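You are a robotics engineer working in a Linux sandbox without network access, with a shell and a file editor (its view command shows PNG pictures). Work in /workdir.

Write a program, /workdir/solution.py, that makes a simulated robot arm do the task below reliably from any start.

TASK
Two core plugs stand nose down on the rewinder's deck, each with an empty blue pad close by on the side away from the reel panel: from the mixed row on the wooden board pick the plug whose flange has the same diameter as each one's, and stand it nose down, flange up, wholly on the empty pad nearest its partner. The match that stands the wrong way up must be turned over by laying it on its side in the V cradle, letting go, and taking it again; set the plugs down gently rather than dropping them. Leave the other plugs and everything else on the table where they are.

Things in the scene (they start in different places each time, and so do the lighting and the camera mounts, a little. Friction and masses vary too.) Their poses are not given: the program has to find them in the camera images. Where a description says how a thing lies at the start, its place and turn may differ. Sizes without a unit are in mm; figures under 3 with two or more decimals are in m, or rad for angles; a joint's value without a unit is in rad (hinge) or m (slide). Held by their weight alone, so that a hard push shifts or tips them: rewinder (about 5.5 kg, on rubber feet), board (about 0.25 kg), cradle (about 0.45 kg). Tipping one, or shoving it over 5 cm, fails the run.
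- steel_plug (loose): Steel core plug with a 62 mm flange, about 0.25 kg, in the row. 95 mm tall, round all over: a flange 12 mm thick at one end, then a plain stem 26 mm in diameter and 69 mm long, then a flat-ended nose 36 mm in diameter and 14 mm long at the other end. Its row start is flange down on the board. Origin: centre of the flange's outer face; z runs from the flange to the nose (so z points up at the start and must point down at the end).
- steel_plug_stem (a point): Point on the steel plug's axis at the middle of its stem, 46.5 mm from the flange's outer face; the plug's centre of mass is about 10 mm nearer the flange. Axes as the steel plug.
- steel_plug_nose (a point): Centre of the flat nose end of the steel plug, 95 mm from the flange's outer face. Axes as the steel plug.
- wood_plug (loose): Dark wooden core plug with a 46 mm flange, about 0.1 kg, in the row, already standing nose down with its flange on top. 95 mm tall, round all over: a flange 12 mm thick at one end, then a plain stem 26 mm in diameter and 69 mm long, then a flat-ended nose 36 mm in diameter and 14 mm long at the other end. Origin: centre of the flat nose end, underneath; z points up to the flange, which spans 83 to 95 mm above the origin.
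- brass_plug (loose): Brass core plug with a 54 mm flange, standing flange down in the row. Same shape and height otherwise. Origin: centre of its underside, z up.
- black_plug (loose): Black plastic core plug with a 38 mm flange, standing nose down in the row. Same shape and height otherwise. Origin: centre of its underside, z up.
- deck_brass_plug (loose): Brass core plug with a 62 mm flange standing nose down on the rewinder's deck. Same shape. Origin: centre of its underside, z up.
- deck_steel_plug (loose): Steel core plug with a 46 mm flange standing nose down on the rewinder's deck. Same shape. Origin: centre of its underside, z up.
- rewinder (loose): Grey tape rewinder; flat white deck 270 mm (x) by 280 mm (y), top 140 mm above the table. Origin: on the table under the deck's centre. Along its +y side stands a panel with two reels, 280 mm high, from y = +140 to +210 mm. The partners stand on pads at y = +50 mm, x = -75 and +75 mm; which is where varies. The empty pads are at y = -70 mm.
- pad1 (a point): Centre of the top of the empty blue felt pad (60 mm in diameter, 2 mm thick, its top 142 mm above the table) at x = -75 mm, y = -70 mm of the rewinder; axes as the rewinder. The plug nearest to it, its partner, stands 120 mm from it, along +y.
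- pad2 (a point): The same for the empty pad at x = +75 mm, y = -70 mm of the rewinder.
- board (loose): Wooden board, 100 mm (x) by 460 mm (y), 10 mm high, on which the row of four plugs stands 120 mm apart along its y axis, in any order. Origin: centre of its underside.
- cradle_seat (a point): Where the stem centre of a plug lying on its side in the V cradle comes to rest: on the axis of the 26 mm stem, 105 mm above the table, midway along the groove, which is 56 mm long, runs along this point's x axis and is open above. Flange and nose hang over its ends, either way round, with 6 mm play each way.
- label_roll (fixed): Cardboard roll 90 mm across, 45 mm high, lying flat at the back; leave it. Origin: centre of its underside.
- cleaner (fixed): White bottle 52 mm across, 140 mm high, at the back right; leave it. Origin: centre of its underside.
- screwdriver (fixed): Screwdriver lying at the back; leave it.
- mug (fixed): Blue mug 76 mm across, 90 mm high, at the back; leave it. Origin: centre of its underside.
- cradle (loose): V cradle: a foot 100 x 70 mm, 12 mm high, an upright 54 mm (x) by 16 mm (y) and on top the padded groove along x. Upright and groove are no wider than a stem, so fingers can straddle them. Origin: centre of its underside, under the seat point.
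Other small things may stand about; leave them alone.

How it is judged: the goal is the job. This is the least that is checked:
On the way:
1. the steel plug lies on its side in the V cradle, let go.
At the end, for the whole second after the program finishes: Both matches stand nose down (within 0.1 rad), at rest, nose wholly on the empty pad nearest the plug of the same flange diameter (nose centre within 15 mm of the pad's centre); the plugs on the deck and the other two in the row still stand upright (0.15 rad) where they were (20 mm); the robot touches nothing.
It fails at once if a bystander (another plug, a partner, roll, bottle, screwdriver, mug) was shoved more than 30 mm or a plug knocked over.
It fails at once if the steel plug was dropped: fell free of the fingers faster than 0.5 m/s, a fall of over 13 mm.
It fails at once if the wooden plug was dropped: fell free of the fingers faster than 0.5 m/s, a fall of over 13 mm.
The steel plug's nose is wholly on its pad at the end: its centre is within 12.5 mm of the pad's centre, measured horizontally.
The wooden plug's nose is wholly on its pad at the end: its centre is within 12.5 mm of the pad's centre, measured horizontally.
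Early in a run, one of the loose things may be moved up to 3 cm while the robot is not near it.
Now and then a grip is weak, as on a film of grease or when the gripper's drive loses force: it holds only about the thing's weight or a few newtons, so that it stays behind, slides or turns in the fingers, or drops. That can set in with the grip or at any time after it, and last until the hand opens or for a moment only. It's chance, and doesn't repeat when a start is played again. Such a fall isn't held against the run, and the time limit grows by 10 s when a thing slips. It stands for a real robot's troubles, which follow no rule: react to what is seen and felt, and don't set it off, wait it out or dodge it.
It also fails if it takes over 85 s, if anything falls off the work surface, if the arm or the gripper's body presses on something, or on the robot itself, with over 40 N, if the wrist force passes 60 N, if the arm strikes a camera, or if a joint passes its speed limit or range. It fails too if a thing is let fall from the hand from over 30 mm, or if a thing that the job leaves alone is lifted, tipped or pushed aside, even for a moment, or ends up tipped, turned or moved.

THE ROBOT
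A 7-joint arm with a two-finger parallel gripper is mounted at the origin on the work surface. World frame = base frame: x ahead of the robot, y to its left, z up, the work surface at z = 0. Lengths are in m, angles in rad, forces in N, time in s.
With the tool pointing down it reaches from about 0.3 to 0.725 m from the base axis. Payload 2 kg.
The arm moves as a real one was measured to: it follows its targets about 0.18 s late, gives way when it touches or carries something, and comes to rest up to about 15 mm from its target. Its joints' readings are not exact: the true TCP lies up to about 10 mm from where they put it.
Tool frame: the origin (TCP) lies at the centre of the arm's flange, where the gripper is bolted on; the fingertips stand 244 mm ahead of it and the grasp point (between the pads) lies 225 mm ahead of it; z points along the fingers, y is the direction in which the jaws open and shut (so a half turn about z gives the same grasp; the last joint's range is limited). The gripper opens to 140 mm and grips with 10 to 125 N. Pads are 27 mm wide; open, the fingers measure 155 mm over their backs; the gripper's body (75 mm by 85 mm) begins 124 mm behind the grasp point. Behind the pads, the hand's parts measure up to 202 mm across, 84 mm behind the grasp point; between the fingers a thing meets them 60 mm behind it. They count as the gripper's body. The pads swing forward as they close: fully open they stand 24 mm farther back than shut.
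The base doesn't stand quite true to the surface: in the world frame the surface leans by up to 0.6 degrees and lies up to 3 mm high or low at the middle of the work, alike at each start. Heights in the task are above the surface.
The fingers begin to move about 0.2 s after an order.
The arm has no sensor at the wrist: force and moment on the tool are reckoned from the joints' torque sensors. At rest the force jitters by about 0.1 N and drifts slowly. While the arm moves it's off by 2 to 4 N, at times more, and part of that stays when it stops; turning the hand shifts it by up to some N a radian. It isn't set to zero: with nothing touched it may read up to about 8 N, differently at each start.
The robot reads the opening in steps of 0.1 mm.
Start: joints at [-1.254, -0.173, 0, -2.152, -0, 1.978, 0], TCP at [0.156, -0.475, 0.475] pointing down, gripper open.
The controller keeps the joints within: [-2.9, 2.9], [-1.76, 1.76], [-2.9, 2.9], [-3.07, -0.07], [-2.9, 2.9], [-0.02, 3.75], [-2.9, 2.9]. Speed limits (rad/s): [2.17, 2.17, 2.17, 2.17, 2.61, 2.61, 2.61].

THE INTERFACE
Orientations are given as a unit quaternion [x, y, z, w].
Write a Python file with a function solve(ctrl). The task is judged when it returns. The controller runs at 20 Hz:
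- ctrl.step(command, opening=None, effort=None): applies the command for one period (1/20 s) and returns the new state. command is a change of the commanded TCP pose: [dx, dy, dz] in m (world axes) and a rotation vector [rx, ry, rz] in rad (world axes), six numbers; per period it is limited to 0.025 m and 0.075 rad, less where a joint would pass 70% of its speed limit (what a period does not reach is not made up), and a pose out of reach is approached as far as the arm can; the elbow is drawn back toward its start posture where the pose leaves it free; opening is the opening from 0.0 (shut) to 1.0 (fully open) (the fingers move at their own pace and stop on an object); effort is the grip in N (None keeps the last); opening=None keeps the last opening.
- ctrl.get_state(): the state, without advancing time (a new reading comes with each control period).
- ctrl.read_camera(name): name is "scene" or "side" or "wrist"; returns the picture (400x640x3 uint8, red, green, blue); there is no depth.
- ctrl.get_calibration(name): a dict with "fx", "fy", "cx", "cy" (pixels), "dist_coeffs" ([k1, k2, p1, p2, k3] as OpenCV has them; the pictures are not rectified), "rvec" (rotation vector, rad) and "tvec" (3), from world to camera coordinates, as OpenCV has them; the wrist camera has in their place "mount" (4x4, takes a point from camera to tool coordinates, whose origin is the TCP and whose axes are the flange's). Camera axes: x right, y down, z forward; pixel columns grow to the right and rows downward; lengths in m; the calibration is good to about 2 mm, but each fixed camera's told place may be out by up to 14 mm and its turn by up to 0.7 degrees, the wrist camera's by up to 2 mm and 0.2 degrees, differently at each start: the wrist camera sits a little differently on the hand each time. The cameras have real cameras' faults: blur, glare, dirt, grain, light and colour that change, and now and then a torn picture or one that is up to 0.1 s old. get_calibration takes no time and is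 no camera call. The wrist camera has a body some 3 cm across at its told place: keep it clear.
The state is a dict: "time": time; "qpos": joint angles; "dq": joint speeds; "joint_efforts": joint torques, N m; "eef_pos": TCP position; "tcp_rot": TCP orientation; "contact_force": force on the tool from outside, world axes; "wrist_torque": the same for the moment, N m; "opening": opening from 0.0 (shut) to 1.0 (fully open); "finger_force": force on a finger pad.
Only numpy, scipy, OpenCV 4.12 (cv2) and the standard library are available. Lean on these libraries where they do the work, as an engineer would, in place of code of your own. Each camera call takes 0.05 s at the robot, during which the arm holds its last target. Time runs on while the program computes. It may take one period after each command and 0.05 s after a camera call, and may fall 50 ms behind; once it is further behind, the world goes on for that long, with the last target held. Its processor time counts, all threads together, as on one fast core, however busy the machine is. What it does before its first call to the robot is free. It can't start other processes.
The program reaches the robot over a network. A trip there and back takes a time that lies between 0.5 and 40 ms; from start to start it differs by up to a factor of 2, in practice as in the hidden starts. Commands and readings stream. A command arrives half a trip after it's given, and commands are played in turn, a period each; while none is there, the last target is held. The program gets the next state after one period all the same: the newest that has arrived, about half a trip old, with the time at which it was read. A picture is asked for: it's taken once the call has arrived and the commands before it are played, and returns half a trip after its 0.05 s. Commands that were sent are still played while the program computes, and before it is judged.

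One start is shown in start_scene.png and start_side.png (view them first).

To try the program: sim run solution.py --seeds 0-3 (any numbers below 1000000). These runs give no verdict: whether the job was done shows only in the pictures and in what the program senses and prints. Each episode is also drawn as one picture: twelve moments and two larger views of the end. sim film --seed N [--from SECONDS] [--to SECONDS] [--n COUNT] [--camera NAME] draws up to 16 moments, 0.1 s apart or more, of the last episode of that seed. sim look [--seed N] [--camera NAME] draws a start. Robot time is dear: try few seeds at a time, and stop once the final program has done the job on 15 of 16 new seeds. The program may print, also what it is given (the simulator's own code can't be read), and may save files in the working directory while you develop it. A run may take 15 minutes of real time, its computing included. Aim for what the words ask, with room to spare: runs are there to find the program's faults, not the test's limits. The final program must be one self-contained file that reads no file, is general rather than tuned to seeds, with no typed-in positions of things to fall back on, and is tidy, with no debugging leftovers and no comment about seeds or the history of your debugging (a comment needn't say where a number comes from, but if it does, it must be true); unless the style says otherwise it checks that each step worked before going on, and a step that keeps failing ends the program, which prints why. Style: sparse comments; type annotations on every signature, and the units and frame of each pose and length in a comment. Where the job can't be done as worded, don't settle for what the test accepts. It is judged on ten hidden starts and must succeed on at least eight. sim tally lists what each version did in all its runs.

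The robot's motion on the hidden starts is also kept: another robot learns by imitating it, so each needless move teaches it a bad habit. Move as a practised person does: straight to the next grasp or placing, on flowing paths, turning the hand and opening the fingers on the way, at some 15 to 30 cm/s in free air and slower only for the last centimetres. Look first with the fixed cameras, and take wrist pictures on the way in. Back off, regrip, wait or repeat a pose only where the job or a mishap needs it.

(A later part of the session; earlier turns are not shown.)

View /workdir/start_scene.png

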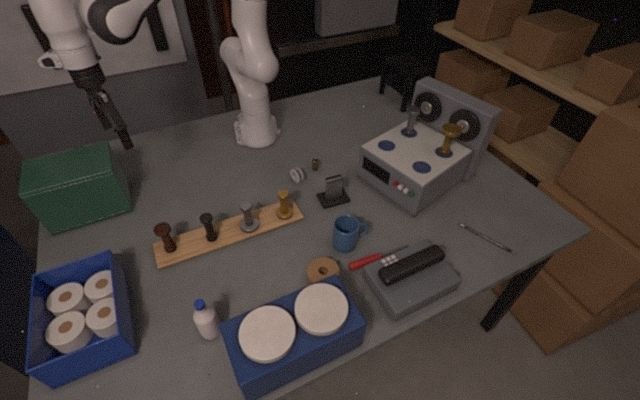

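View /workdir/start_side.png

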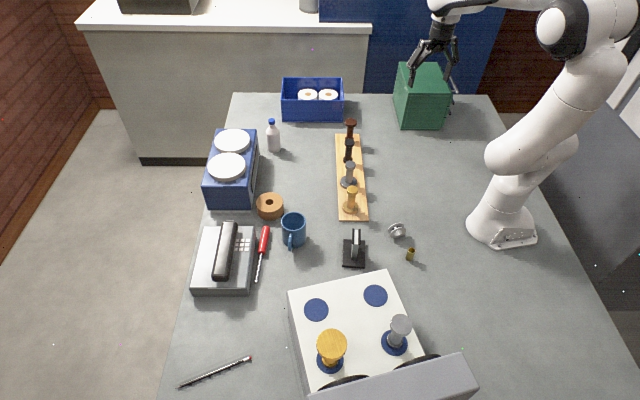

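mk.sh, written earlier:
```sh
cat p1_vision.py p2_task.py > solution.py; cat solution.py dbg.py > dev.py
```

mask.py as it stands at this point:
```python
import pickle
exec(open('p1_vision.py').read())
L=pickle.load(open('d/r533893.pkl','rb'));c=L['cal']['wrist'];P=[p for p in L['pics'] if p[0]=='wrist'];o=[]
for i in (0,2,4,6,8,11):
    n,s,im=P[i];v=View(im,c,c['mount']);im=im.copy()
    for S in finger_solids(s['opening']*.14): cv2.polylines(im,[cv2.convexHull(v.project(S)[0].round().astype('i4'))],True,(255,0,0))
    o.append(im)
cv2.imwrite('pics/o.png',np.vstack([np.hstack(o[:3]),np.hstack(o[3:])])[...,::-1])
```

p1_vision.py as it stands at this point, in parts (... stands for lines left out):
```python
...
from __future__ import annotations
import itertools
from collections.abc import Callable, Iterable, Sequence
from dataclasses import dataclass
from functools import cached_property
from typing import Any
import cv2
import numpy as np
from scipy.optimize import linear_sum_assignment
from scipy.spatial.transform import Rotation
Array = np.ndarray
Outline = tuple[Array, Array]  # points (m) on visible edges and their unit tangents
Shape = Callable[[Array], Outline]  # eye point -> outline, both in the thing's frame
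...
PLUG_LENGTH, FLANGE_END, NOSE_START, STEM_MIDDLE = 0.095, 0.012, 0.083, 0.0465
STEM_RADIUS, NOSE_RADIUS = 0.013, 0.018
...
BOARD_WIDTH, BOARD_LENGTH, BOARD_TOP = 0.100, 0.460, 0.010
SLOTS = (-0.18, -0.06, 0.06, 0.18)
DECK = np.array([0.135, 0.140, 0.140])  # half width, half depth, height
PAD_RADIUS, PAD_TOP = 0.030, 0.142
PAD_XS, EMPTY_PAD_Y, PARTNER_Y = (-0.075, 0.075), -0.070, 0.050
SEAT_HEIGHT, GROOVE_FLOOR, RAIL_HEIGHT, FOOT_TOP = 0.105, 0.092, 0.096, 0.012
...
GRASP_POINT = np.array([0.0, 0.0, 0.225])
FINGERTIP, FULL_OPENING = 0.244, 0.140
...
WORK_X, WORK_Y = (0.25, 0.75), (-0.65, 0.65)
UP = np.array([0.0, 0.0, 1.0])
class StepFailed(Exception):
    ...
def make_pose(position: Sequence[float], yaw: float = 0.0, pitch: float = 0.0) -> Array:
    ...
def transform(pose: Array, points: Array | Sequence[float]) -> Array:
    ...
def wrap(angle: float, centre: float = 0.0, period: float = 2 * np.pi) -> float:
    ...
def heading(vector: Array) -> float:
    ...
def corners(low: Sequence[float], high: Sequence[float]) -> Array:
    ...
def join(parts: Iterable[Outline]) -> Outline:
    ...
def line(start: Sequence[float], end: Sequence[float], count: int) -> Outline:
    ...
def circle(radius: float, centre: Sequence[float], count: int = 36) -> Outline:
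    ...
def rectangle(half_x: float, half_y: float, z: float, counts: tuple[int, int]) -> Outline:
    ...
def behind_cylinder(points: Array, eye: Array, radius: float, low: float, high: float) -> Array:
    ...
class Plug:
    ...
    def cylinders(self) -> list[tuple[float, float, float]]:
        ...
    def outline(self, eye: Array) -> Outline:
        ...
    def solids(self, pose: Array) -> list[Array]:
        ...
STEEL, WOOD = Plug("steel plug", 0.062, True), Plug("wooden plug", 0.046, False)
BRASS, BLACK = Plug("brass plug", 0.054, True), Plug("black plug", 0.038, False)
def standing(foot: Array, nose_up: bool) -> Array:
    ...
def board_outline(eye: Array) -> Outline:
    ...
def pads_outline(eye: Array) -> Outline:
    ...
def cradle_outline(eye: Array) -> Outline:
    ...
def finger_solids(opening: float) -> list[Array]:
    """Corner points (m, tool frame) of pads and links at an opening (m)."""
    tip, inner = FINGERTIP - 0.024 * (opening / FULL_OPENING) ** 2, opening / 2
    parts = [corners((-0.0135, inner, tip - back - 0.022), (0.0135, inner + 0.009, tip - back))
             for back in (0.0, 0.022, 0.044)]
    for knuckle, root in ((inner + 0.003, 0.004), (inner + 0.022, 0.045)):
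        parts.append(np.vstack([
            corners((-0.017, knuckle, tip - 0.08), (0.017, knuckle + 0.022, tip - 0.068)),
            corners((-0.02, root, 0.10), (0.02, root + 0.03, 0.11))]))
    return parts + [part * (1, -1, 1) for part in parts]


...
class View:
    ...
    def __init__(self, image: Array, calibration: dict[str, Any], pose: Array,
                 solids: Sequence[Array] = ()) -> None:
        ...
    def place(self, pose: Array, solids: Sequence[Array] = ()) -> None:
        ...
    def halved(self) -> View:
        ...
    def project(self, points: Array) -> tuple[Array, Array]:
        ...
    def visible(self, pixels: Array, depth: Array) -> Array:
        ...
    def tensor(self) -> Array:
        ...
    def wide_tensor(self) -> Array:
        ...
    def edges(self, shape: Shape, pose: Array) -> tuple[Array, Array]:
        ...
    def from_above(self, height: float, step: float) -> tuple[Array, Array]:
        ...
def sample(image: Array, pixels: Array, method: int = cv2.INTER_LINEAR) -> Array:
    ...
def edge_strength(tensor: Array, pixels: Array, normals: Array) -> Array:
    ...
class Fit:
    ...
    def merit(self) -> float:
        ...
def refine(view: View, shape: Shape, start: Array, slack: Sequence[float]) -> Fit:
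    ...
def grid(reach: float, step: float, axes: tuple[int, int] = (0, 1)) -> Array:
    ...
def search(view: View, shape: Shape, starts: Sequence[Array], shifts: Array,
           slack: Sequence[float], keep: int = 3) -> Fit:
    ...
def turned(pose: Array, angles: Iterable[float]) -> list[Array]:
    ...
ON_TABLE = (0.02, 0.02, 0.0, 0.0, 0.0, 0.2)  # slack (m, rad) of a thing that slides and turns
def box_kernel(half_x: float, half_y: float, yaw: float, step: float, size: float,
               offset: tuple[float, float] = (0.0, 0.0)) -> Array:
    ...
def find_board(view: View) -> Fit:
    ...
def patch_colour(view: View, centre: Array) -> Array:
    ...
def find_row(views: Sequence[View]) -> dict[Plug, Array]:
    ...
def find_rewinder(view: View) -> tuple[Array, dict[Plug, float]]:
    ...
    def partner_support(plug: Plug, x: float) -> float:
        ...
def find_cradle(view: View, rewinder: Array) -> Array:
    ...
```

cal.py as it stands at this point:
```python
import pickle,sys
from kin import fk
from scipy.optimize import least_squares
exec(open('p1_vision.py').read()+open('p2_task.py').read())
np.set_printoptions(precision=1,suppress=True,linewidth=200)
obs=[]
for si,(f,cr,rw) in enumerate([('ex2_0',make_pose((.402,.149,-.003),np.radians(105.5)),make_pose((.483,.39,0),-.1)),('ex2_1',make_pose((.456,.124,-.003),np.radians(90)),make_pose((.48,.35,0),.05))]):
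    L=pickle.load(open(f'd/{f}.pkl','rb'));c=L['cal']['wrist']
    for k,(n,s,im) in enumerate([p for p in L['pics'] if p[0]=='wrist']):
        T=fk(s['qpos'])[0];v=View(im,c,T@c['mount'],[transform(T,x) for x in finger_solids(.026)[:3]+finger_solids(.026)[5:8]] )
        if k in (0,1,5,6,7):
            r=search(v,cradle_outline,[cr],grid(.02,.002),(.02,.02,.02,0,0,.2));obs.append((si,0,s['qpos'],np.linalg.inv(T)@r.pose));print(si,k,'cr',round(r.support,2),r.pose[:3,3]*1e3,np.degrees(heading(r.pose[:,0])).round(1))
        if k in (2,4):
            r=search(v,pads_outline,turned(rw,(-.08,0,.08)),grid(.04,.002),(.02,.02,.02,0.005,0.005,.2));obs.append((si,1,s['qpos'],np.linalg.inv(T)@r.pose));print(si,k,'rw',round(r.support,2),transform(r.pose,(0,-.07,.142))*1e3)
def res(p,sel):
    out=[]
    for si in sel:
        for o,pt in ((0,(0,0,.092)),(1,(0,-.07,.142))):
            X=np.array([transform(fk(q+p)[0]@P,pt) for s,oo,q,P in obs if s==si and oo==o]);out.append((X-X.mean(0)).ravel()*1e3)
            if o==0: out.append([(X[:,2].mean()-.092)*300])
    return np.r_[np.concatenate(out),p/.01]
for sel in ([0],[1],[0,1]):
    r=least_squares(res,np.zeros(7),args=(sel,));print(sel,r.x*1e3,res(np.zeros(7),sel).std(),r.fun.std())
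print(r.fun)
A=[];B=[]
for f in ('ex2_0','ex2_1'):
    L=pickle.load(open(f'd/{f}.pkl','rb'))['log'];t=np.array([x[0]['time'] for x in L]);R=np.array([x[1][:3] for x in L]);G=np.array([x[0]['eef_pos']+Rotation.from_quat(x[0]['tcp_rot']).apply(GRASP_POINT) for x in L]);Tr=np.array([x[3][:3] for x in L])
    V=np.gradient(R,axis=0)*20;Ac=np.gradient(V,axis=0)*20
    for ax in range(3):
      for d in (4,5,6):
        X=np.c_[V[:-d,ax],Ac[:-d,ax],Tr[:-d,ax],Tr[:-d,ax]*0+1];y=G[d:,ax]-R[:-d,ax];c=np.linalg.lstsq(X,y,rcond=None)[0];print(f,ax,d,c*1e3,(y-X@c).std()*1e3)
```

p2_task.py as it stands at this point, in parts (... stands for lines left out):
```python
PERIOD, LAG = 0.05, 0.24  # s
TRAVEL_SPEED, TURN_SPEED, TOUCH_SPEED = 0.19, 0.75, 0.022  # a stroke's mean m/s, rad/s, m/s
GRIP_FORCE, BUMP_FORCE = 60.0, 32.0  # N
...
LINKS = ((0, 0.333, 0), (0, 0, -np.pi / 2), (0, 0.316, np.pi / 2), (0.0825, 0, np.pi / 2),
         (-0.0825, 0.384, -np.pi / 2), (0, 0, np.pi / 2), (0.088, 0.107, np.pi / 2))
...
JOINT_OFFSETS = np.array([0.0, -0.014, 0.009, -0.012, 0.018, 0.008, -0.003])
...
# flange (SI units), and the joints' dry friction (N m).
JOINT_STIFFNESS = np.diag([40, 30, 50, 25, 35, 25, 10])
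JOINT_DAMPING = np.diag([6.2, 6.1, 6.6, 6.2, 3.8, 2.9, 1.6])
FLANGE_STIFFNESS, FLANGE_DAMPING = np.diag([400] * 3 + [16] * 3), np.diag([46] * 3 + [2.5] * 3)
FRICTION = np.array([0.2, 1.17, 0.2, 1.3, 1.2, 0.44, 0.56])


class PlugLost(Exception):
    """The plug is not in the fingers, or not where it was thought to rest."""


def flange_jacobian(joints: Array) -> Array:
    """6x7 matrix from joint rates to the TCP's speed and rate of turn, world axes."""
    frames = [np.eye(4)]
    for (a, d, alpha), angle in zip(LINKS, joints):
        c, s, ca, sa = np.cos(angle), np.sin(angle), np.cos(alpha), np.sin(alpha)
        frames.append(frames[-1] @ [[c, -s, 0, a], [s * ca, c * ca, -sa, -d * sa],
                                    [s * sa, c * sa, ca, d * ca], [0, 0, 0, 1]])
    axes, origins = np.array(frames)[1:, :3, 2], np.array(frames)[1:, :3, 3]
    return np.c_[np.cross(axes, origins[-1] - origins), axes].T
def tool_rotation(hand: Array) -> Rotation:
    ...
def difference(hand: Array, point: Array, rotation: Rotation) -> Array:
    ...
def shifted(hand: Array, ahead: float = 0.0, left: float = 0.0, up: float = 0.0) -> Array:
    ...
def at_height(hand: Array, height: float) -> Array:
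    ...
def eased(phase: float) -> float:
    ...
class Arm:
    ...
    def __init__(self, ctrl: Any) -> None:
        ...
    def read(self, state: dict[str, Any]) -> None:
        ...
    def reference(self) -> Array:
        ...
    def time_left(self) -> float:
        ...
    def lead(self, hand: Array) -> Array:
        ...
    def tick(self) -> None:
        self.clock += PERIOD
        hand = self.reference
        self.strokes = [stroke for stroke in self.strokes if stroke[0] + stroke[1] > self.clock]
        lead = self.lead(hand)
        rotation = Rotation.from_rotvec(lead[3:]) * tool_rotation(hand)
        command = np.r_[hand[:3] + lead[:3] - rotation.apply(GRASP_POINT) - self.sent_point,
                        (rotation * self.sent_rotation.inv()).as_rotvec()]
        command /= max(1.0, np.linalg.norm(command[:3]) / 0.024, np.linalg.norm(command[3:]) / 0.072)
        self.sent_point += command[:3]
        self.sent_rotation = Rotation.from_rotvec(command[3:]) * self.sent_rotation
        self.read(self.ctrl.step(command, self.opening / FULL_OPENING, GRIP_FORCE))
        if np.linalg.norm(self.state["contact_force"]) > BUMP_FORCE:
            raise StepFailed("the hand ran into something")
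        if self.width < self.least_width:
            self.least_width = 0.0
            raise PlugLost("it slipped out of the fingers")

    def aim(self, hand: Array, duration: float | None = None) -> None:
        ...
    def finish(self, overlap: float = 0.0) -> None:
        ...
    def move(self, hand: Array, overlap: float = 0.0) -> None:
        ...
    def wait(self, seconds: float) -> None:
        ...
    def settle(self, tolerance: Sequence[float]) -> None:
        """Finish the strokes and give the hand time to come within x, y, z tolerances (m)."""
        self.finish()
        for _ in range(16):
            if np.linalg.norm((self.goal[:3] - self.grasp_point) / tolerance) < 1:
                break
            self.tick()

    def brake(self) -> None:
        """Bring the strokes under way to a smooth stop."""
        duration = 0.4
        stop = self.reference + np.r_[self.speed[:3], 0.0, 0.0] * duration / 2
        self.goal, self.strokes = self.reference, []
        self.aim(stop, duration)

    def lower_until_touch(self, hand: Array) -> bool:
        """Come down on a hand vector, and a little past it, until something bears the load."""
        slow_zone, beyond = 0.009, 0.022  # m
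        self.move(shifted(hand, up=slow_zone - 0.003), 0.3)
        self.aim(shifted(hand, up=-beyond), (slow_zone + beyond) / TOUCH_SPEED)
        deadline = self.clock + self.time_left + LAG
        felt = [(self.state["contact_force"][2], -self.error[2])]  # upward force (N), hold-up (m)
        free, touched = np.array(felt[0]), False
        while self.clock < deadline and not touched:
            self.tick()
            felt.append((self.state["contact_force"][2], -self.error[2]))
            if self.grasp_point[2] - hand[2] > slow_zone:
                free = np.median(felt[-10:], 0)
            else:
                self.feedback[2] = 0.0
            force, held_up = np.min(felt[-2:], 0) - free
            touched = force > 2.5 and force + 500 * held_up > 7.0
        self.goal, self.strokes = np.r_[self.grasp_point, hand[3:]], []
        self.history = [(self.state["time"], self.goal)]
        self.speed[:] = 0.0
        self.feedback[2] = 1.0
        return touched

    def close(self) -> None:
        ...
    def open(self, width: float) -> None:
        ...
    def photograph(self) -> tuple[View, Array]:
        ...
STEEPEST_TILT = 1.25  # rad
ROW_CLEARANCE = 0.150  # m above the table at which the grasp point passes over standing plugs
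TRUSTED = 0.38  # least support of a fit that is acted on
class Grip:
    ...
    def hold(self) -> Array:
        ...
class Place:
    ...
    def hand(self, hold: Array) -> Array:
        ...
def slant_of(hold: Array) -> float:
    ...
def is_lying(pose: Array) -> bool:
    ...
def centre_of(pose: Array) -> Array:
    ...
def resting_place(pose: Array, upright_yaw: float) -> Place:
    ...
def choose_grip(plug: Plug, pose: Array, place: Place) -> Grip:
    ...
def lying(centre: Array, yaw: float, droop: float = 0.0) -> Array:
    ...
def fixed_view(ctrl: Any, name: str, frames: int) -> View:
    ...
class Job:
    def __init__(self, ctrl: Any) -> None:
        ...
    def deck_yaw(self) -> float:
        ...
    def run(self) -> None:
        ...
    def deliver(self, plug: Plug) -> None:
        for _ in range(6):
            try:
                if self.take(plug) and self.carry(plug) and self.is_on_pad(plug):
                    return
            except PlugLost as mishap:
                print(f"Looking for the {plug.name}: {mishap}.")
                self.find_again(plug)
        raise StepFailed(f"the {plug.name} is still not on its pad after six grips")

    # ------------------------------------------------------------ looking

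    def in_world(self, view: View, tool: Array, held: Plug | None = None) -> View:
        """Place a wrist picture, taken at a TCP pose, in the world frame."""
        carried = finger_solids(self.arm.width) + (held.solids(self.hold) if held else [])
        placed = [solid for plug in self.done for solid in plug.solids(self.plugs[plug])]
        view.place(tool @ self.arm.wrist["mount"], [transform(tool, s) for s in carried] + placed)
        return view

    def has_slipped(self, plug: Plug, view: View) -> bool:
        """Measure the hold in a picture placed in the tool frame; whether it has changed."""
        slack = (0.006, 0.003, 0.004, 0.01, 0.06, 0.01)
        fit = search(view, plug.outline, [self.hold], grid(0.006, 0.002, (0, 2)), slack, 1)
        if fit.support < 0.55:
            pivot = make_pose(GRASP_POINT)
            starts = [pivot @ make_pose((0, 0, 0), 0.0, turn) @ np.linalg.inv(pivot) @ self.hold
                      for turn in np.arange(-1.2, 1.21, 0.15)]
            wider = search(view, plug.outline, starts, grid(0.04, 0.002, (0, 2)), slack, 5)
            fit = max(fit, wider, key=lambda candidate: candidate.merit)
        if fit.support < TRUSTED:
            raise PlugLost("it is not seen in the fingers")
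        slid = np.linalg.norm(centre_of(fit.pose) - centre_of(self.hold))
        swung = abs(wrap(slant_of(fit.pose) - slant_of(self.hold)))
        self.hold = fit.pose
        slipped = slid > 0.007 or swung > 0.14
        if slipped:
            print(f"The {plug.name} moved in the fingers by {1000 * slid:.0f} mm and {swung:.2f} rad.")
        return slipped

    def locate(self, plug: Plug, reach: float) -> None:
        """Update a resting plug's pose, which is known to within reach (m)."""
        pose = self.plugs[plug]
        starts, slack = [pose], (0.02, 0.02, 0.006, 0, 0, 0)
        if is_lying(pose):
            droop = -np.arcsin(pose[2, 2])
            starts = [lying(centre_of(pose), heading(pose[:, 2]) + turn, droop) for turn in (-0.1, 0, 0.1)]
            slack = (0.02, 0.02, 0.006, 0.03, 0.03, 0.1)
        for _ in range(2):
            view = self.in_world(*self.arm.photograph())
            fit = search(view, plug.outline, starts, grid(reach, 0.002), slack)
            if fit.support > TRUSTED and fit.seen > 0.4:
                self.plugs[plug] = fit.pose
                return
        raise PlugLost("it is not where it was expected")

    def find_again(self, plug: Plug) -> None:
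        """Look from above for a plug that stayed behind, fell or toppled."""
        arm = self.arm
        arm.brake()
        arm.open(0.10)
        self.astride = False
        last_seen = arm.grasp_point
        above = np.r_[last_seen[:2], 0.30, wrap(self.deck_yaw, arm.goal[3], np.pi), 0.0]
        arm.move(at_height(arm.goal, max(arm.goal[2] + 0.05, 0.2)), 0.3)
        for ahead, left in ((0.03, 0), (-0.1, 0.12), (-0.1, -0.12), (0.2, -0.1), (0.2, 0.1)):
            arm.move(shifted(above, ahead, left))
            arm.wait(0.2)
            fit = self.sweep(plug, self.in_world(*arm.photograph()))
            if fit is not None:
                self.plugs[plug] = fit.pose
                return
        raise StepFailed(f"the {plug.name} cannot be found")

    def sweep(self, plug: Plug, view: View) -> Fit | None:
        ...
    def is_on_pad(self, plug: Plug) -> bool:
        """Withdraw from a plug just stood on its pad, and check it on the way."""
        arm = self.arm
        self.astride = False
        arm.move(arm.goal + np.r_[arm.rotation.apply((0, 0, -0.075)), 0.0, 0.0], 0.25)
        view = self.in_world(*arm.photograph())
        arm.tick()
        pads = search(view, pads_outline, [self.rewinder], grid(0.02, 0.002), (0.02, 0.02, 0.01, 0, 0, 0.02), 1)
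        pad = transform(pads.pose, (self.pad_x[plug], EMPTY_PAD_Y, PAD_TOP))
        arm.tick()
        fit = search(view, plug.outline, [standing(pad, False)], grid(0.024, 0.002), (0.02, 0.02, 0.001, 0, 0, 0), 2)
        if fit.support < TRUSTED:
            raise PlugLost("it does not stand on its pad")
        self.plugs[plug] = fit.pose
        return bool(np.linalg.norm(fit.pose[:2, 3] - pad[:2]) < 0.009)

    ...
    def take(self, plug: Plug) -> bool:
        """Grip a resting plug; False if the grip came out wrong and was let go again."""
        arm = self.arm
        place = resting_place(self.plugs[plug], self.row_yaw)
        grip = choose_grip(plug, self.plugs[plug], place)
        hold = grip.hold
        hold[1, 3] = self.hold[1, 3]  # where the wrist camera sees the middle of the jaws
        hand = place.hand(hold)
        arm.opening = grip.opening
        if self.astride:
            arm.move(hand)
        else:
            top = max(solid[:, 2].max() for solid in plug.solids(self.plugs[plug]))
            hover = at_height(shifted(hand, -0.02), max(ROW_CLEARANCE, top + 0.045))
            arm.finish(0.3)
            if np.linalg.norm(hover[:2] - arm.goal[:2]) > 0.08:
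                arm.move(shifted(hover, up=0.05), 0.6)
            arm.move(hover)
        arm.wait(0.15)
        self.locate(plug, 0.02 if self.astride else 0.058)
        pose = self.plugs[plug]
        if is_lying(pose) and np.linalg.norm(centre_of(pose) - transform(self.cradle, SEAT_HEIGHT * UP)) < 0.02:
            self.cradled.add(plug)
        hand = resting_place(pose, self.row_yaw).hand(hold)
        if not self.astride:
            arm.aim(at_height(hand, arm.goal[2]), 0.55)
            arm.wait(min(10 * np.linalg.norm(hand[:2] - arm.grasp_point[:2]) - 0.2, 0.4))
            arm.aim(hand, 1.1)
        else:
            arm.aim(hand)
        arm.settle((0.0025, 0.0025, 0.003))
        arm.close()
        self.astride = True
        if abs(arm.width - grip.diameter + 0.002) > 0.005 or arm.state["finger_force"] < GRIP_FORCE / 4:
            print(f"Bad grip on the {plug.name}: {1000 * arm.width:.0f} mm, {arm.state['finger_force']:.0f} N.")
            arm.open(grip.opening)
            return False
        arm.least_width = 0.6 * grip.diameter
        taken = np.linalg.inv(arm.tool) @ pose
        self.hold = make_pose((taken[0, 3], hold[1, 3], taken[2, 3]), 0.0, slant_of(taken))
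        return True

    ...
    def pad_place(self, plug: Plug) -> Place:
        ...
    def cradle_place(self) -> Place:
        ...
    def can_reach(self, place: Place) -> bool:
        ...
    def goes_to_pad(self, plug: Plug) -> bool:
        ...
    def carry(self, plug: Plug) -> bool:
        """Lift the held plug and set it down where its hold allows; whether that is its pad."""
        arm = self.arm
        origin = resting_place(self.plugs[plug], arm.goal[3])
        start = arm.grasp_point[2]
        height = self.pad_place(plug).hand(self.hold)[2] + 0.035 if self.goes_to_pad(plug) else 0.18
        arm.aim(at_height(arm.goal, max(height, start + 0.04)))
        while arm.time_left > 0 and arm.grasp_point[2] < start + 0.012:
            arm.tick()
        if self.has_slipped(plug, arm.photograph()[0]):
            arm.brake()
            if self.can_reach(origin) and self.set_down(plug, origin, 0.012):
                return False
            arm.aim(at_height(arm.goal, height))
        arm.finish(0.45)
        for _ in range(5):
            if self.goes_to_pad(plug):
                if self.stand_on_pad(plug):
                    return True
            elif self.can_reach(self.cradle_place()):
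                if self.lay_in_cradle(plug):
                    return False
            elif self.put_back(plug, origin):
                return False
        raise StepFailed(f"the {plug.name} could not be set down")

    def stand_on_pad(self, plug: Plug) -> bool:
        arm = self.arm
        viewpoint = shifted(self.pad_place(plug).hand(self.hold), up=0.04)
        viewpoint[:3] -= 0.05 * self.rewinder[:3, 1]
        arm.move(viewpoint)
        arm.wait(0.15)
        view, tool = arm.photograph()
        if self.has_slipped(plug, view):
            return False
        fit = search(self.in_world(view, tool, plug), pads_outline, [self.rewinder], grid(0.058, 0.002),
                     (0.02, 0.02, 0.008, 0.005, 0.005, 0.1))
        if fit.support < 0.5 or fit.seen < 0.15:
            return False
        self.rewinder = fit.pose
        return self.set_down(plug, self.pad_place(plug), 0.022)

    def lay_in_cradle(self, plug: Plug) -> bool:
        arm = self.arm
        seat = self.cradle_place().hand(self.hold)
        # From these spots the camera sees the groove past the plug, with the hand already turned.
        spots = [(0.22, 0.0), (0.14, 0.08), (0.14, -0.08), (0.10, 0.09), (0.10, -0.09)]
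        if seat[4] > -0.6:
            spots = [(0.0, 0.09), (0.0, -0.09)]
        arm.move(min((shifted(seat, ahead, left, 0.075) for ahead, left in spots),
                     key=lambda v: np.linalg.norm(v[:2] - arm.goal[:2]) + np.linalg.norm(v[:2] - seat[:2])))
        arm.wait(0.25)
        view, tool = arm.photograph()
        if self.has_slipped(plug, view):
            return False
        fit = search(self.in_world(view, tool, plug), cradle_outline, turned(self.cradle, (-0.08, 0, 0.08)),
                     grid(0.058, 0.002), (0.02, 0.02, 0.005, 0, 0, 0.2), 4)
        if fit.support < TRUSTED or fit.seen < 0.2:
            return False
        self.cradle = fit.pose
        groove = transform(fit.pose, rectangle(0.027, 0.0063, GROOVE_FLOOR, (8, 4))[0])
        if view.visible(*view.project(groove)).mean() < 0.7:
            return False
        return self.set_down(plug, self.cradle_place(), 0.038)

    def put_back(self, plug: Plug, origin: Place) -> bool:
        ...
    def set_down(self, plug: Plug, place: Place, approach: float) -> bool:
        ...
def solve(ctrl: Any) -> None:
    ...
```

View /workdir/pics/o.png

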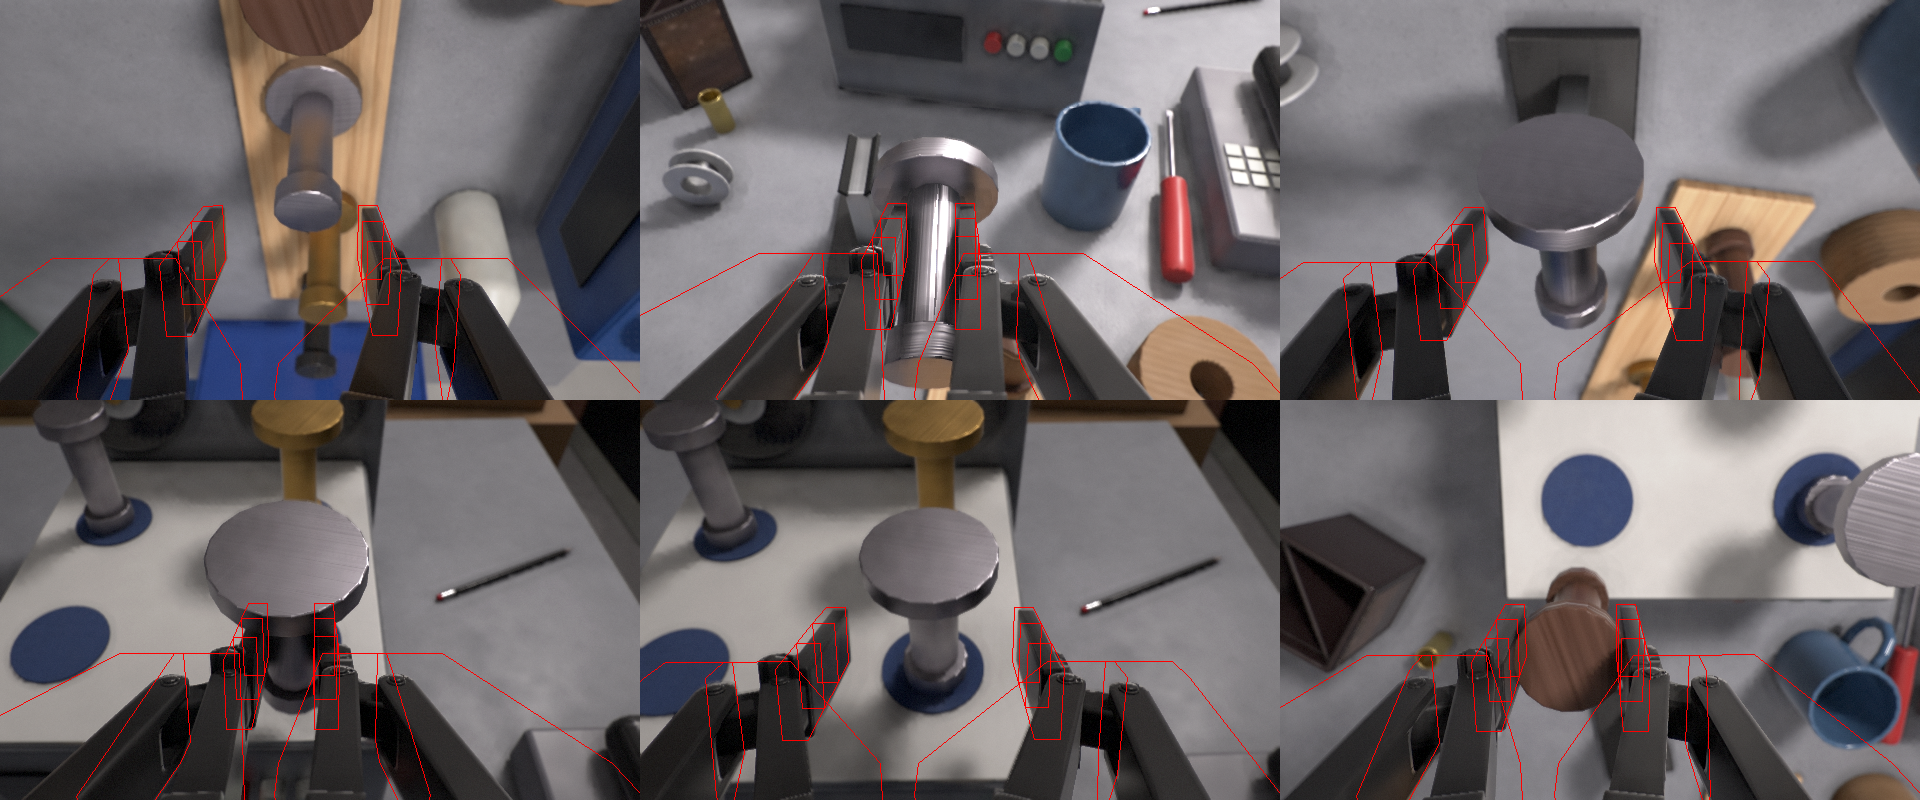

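```bash
cd /workdir; python3 - <<'E'
s=open('p1_vision.py').read()
a=s.index("    for knuckle, root in");b=s.index("    return parts + [part * (1, -1, 1)")
s=s[:a]+'''    for knuckle, root in ((inner + 0.012, 0.009 + 0.53 * inner), (inner + 0.025, 0.036 + 0.42 * inner)):
        parts.append(np.vstack([
            corners((-0.017, knuckle - 0.008, tip - 0.085), (0.017, knuckle + 0.008, tip - 0.072)),
            corners((-0.017, root - 0.005, 0.105), (0.017, root + 0.009, 0.115))]))
'''+s[b:]
open('p1_vision.py','w').write(s)
s=open('p2_task.py').read()
def rep(a,b):
    global s
    assert s.count(a)==1,(a,s.count(a))
    s=s.replace(a,b)
rep('''class PlugLost(Exception):
    """The plug is not in the fingers, or not where it was thought to rest."""
''','''class PlugLost(Exception):
    """The plug is not where it was thought to be."""


class PlugDropped(PlugLost):
    """The plug is no longer in the fingers."""
''')
rep('raise PlugLost("it slipped out','raise PlugDropped("it slipped out')
rep('raise PlugLost("it is not seen in','raise PlugDropped("it is not seen in')
rep('''                print(f"Looking for the {plug.name}: {mishap}.")
                self.find_again(plug)
''','''                print(f"Looking for the {plug.name}: {mishap}.")
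                self.arm.brake()
                self.arm.open(plug.flange + 0.03)
                self.astride = False
                carried = np.linalg.norm((self.arm.grasp_point - centre_of(self.plugs[plug]))[:2])
                if carried > 0.04 or not isinstance(mishap, PlugDropped):
                    self.find_again(plug)
''')
rep('''        """Look from above for a plug that stayed behind, fell or toppled."""
        arm = self.arm
        arm.brake()
        arm.open(0.10)
        self.astride = False
''','''        """Look from above for a plug that fell or toppled."""
        arm = self.arm
''')
rep('''    def brake(self)''','''    @property
    def grips_firmly(self) -> bool:
        return self.state["finger_force"] > GRIP_FORCE / 3

    def brake(self)''')
rep("or arm.state[\"finger_force\"] < GRIP_FORCE / 4:","or not arm.grips_firmly:")
rep('''        while arm.time_left > 0 and arm.grasp_point[2] < start + 0.012:
            arm.tick()
        if self.has_slipped(plug, arm.photograph()[0]):
            arm.brake()
            if self.can_reach(origin) and self.set_down(plug, origin, 0.012):
                return False
''','''        while arm.time_left > 0 and arm.grasp_point[2] < start + 0.012 and arm.grips_firmly:
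            arm.tick()
        if not arm.grips_firmly or self.has_slipped(plug, arm.photograph()[0]):
            arm.stop()
            arm.wait(LAG)
            self.has_slipped(plug, arm.photograph()[0])
            if self.can_reach(origin) and self.set_down(plug, origin, 0.008):
                return False
''')
rep('''        self.goal, self.strokes = np.r_[self.grasp_point, hand[3:]], []
        self.history = [(self.state["time"], self.goal)]
        self.speed[:] = 0.0
        self.feedback[2] = 1.0
''','''        self.stop()
        self.feedback[2] = 1.0
''')
rep('''    def lower_until_touch(''','''    def stop(self) -> None:
        """Drop the strokes and stay where the hand is."""
        self.goal, self.strokes = np.r_[self.grasp_point, self.reference[3:]], []
        self.history = [(self.state["time"], self.goal)]
        self.speed[:] = 0.0

    def lower_until_touch(''')
rep('''        if self.astride:
            arm.move(hand)
        else:
''','''        pivoting = self.astride and abs(hand[4] - arm.goal[4]) > 0.8
        if pivoting:
            # The plug keeps its place in the picture while the hand swings about it.
            arm.move(hand, 0.6)
        elif self.astride:
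            arm.move(hand)
        else:
''')
rep('''        arm.wait(0.15)
        self.locate(plug, 0.02 if self.astride else 0.058)
''','''        if not pivoting:
            arm.wait(0.15)
        self.locate(plug, 0.02 if self.astride else 0.058)
''')
rep('''            self.cradled.add(plug)
''','''            self.cradled.add(plug)
            pose = self.plugs[plug] = lying(centre_of(pose), heading(pose[:, 2]))
''')
rep('''            arm.aim(hand)
        arm.settle''','''            arm.aim(hand, 0.45)
        arm.settle''')
rep("[pose], (0.02, 0.02, 0.006, 0, 0, 0)","[pose], (0.02, 0.02, 0.01, 0, 0, 0)")
rep("slack = (0.02, 0.02, 0.006, 0.03, 0.03, 0.1)","slack = (0.02, 0.02, 0.006, 0.06, 0.06, 0.1)")
rep("(0.02, 0.02, 0.005, 0, 0, 0.2), 4)","(0.02, 0.02, 0.003, 0, 0, 0.2), 4)")
rep('''        view = self.in_world(*arm.photograph())
        arm.tick()
        pads = search(view, pads_outline, [self.rewinder], grid(0.02, 0.002), (0.02, 0.02, 0.01, 0, 0, 0.02), 1)
''','''        view, tool = arm.photograph()
        arm.tick()
        pads = search(self.in_world(view, tool, standing=[plug]), pads_outline, [self.rewinder],
                      grid(0.02, 0.002), (0.02, 0.02, 0.01, 0, 0, 0.02), 1)
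''')
rep('''        fit = search(view, plug.outline, [standing(pad, False)], grid(0.024, 0.002), (0.02, 0.02, 0.001, 0, 0, 0), 2)
''','''        fit = search(self.in_world(view, tool), plug.outline, [standing(pad, False)],
                     grid(0.024, 0.002), (0.02, 0.02, 0.003, 0, 0, 0), 2)
''')
rep("held: Plug | None = None) -> View:","held: Plug | None = None,\n                 resting: Sequence[Plug] = ()) -> View:")
s=s.replace("standing=[plug]","resting=[plug]")
rep("for plug in self.done for solid","for plug in (*self.done, *resting) for solid")
open('p2_task.py','w').write(s)
E
python3 mask.py; sh mk.sh; cat > brief.py <<'E'
import sys,re
for l in sys.stdin:
    l=l.rstrip()
    m=re.match(r'\s+([\d.]+) (\w+) +sup ([\d.]+) seen ([\d.]+) d (\[.*?\])',l)
    if m: print(f" {m[1]}:{m[2][:2]}{m[3][1:]}",end=('' if float(m[3])>.45 else '!'));continue
    m=re.match(r'\s+([\d.]+) lower_until_touch -> \((\S+) array\((.*?)\)',l)
    if m: print(f" <T{'' if 'True' in m[2] else ' NONE'} {m[3].replace(' ','')}>",end='');continue
    m=re.match(r'\s+([\d.]+) close .* width (\S+)',l)
    if m: print(f"\n    <C {m[2]}>",end='');continue
    if 'printed' in l or 'drawn' in l: continue
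    print('\n'+l.replace("(forces smoothed over 0.04 s; joint_speed as a share of its limit)",''),end='')
print()
E
sim run dev.py --seeds 4-11 > log1.txt; python3 brief.py < log1.txt
```

View /workdir/pics/o.png

```text

seed 4: ran (31.01 s, 0.88 s of it while the program computed)
  peaks : {'wrist_N': 8.49, 'joint_speed': 0.68} 3.8:st.66
    <C 23.6> 6.4:st.56 9.0:st.68 9.0:cr.73 <T [1.2,0.4,3.1]> 11.4:st.60 13.2:st.66
    <C 23.2> 15.7:st.76 18.1:st.81 18.1:pa.77 <T [1.,2.1,-0.3]> 19.7:st.78 20.7:pa.92 20.7:st.68 22.4:wo.54
    <C 44.2> 24.7:wo.67 26.5:wo.70 26.5:pa.95 <T [2.2,1.9,-6.8]> 28.3:wo.71 29.3:pa.91 29.3:wo.69
    tag 559491
seed 5: ran (29.72 s, 0.68 s of it while the program computed)
  peaks : {'wrist_N': 7.43, 'joint_speed': 0.71} 3.3:st.55
    <C 23.6> 5.5:st.58 8.0:st.69 8.0:cr.72 <T [1.1,0.6,3.]> 10.3:st.65 12.1:st.64
    <C 23.1> 14.5:st.81 16.9:st.79 16.9:pa.89 <T [2.5,0.7,-1.8]> 18.5:st.74 19.5:pa.62 19.5:st.73 21.2:wo.56
    <C 43.8> 23.4:wo.70 25.4:wo.72 25.4:pa.96 <T [0.5,1.3,-0.2]> 27.0:wo.67 28.0:pa.89 28.0:wo.57
    tag 527897
seed 6: ran (51.98 s, 3.19 s of it while the program computed)
  peaks : {'wrist_N': 33.97, 'joint_speed': 0.69} 4.3:st.56
    <C 23.4> 6.7:st.49 6.7:st.49 9.3:st.56 9.3:cr.65 <T [0.7,0.6,1.4]> 11.6:st.65 13.4:st.59
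    <C 22.9> 15.9:st.65 18.3:st.74 18.3:pa.88 <T [1.2,2.7,-0.7]> 19.8:st.69 20.8:pa.84 20.9:st.65 24.2:wo.50
    <C 43.8> 26.4:wo.54 26.4:wo.67
    The wooden plug moved in the fingers by 22 mm and 0.54 rad. 26.8:wo.69 <T [-0.5,-1.2,-2.8]> 28.5:wo.67 29.9:wo.20! 29.9:wo.21!
    Looking for the wooden plug: it is not where it was expected. 31.9:wo.00! 31.9:wo.54 31.9:wo.57 33.8:wo.48
    <C 22.6> 36.8:wo.48 36.8:wo.48 41.9:wo.45! 41.9:wo.45! 41.9:pa.78 <T NONE [-30.3,40.4,1.1]> 44.3:wo.29! 44.3:wo.36!
    Looking for the wooden plug: it is not seen in the fingers. 46.8:wo.00! 46.8:wo.40! 46.8:wo.40! 46.8:wo.43! 46.8:wo.44! 49.0:wo.00! 49.0:wo.33! 49.0:wo.64 49.0:wo.39! 49.0:wo.52
    Stopped: the hand ran into something.
    tag 545696
seed 7: ran (34.73 s, 0.99 s of it while the program computed)
  peaks : {'wrist_N': 7.93, 'joint_speed': 0.68} 3.7:st.57
    <C 23.6> 6.1:st.63 8.7:st.72 8.7:cr.70 <T [-2.1,0.3,3.2]> 11.2:st.66 13.0:st.65
    <C 23.1> 15.5:st.70 17.9:st.77 17.9:pa.91 <T [2.,2.9,0.5]> 19.6:st.72 20.6:pa.85 20.6:st.69 24.1:wo.60
    <C 43.7> 26.3:wo.71 30.2:wo.73 30.2:pa.92 <T [1.4,2.4,-7.5]> 32.0:wo.71 33.0:pa.90 33.0:wo.66
    tag 538380
seed 8: ran (40.72 s, 0.71 s of it while the program computed)
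  peaks : {'wrist_N': 8.81, 'joint_speed': 0.69} 3.3:st.60
    <C 23.8> 5.6:st.65 8.1:st.67 8.1:cr.74 <T [-2.,0.2,3.4]> 10.6:st.60 12.5:st.65
    <C 23.0> 15.0:st.67 17.4:st.72 17.4:pa.90 <T [2.1,4.5,-0.7]> 19.0:st.62 20.1:pa.70 20.2:st.60 21.9:st.66
    <C 59.8> 24.2:st.70 25.1:st.72 25.1:pa.85 <T [2.3,0.4,-6.3]> 26.8:st.69 27.9:pa.86 27.9:st.62 31.1:wo.63
    <C 43.9> 33.2:wo.68 36.2:wo.70 36.2:pa.92 <T [0.5,2.,-1.2]> 37.9:wo.66 39.0:pa.88 39.0:wo.59
    tag 552447
seed 9: ran (35.04 s, 1.02 s of it while the program computed)
  peaks : {'wrist_N': 8.35, 'joint_speed': 0.67} 4.2:st.55
    <C 23.4> 6.6:st.47 6.6:st.39! 9.2:st.63 9.2:cr.48 <T [-1.9,0.1,0.3]> 11.8:st.66 13.6:st.69
    <C 22.9> 16.1:st.68 18.5:st.75 18.5:pa.88 <T [1.4,1.6,-3.1]> 20.1:st.73 21.1:pa.87 21.2:st.69 24.5:wo.51
    <C 43.9> 26.8:wo.63 30.7:wo.68 30.7:pa.93 <T [0.3,1.1,-0.7]> 32.3:wo.62 33.3:pa.87 33.4:wo.55
    tag 552077
seed 10: ran (37.73 s, 0.72 s of it while the program computed)
  peaks : {'wrist_N': 8.81, 'joint_speed': 0.71} 4.0:st.58
    <C 23.8> 6.4:st.59 8.9:st.76 8.9:cr.83 <T [1.,0.6,2.3]> 11.0:st.61 12.8:st.70
    <C 23.2> 15.2:st.79 <T NONE [-0.7,-0.9,-22.4]> 17.2:st.20! 17.2:st.77
    The steel plug moved in the fingers by 28 mm and 0.00 rad. 18.3:st.78
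    <C 22.8> 19.9:st.79 22.3:st.80 22.3:pa.91 <T [1.5,0.8,-1.3]> 23.9:st.79 24.9:pa.91 25.0:st.72 27.7:wo.58
    <C 44.0> 30.0:wo.73 33.3:wo.73 33.3:pa.93 <T [1.9,2.2,-4.5]> 35.0:wo.68 36.0:pa.90 36.0:wo.60
    tag 562731
seed 11: ran (41.75 s, 1.36 s of it while the program computed)
  peaks : {'wrist_N': 13.74, 'joint_speed': 0.71} 3.6:st.54
    <C 23.8> 6.0:st.55 6.0:st.60 <T [2.8,0.4,-0.1]> 7.0:st.34! 7.0:st.32!
    Looking for the steel plug: it is not seen in the fingers. 8.5:st.54
    <C 23.6> 10.7:st.52 10.7:st.52 13.3:st.62 13.3:cr.71 <T [0.8,2.,0.2]> 15.8:st.65 17.6:st.67
    <C 23.6> 20.0:st.46 20.0:st.45!
    The steel plug moved in the fingers by 35 mm and 0.72 rad. 20.5:st.24! 20.5:st.67
    The steel plug moved in the fingers by 41 mm and 0.73 rad. <T [-1.6,-0.7,5.]> 21.9:st.29! 21.9:st.44!
    The steel plug moved in the fingers by 36 mm and 0.80 rad.
    The steel plug did not come to rest rightly; lifting it again. 24.1:st.12! 24.1:st.70
    The steel plug moved in the fingers by 37 mm and 0.78 rad. 25.5:st.69 25.5:pa.93 <T [0.5,3.4,-2.1]> 27.3:st.62 28.3:pa.85 28.3:st.69 31.8:wo.64
    <C 43.8> 34.0:wo.65 37.5:wo.72 37.5:pa.97 <T [5.5,1.9,1.1]> 39.0:wo.69 40.0:pa.86 40.1:wo.72
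    tag 573895
8 run
```

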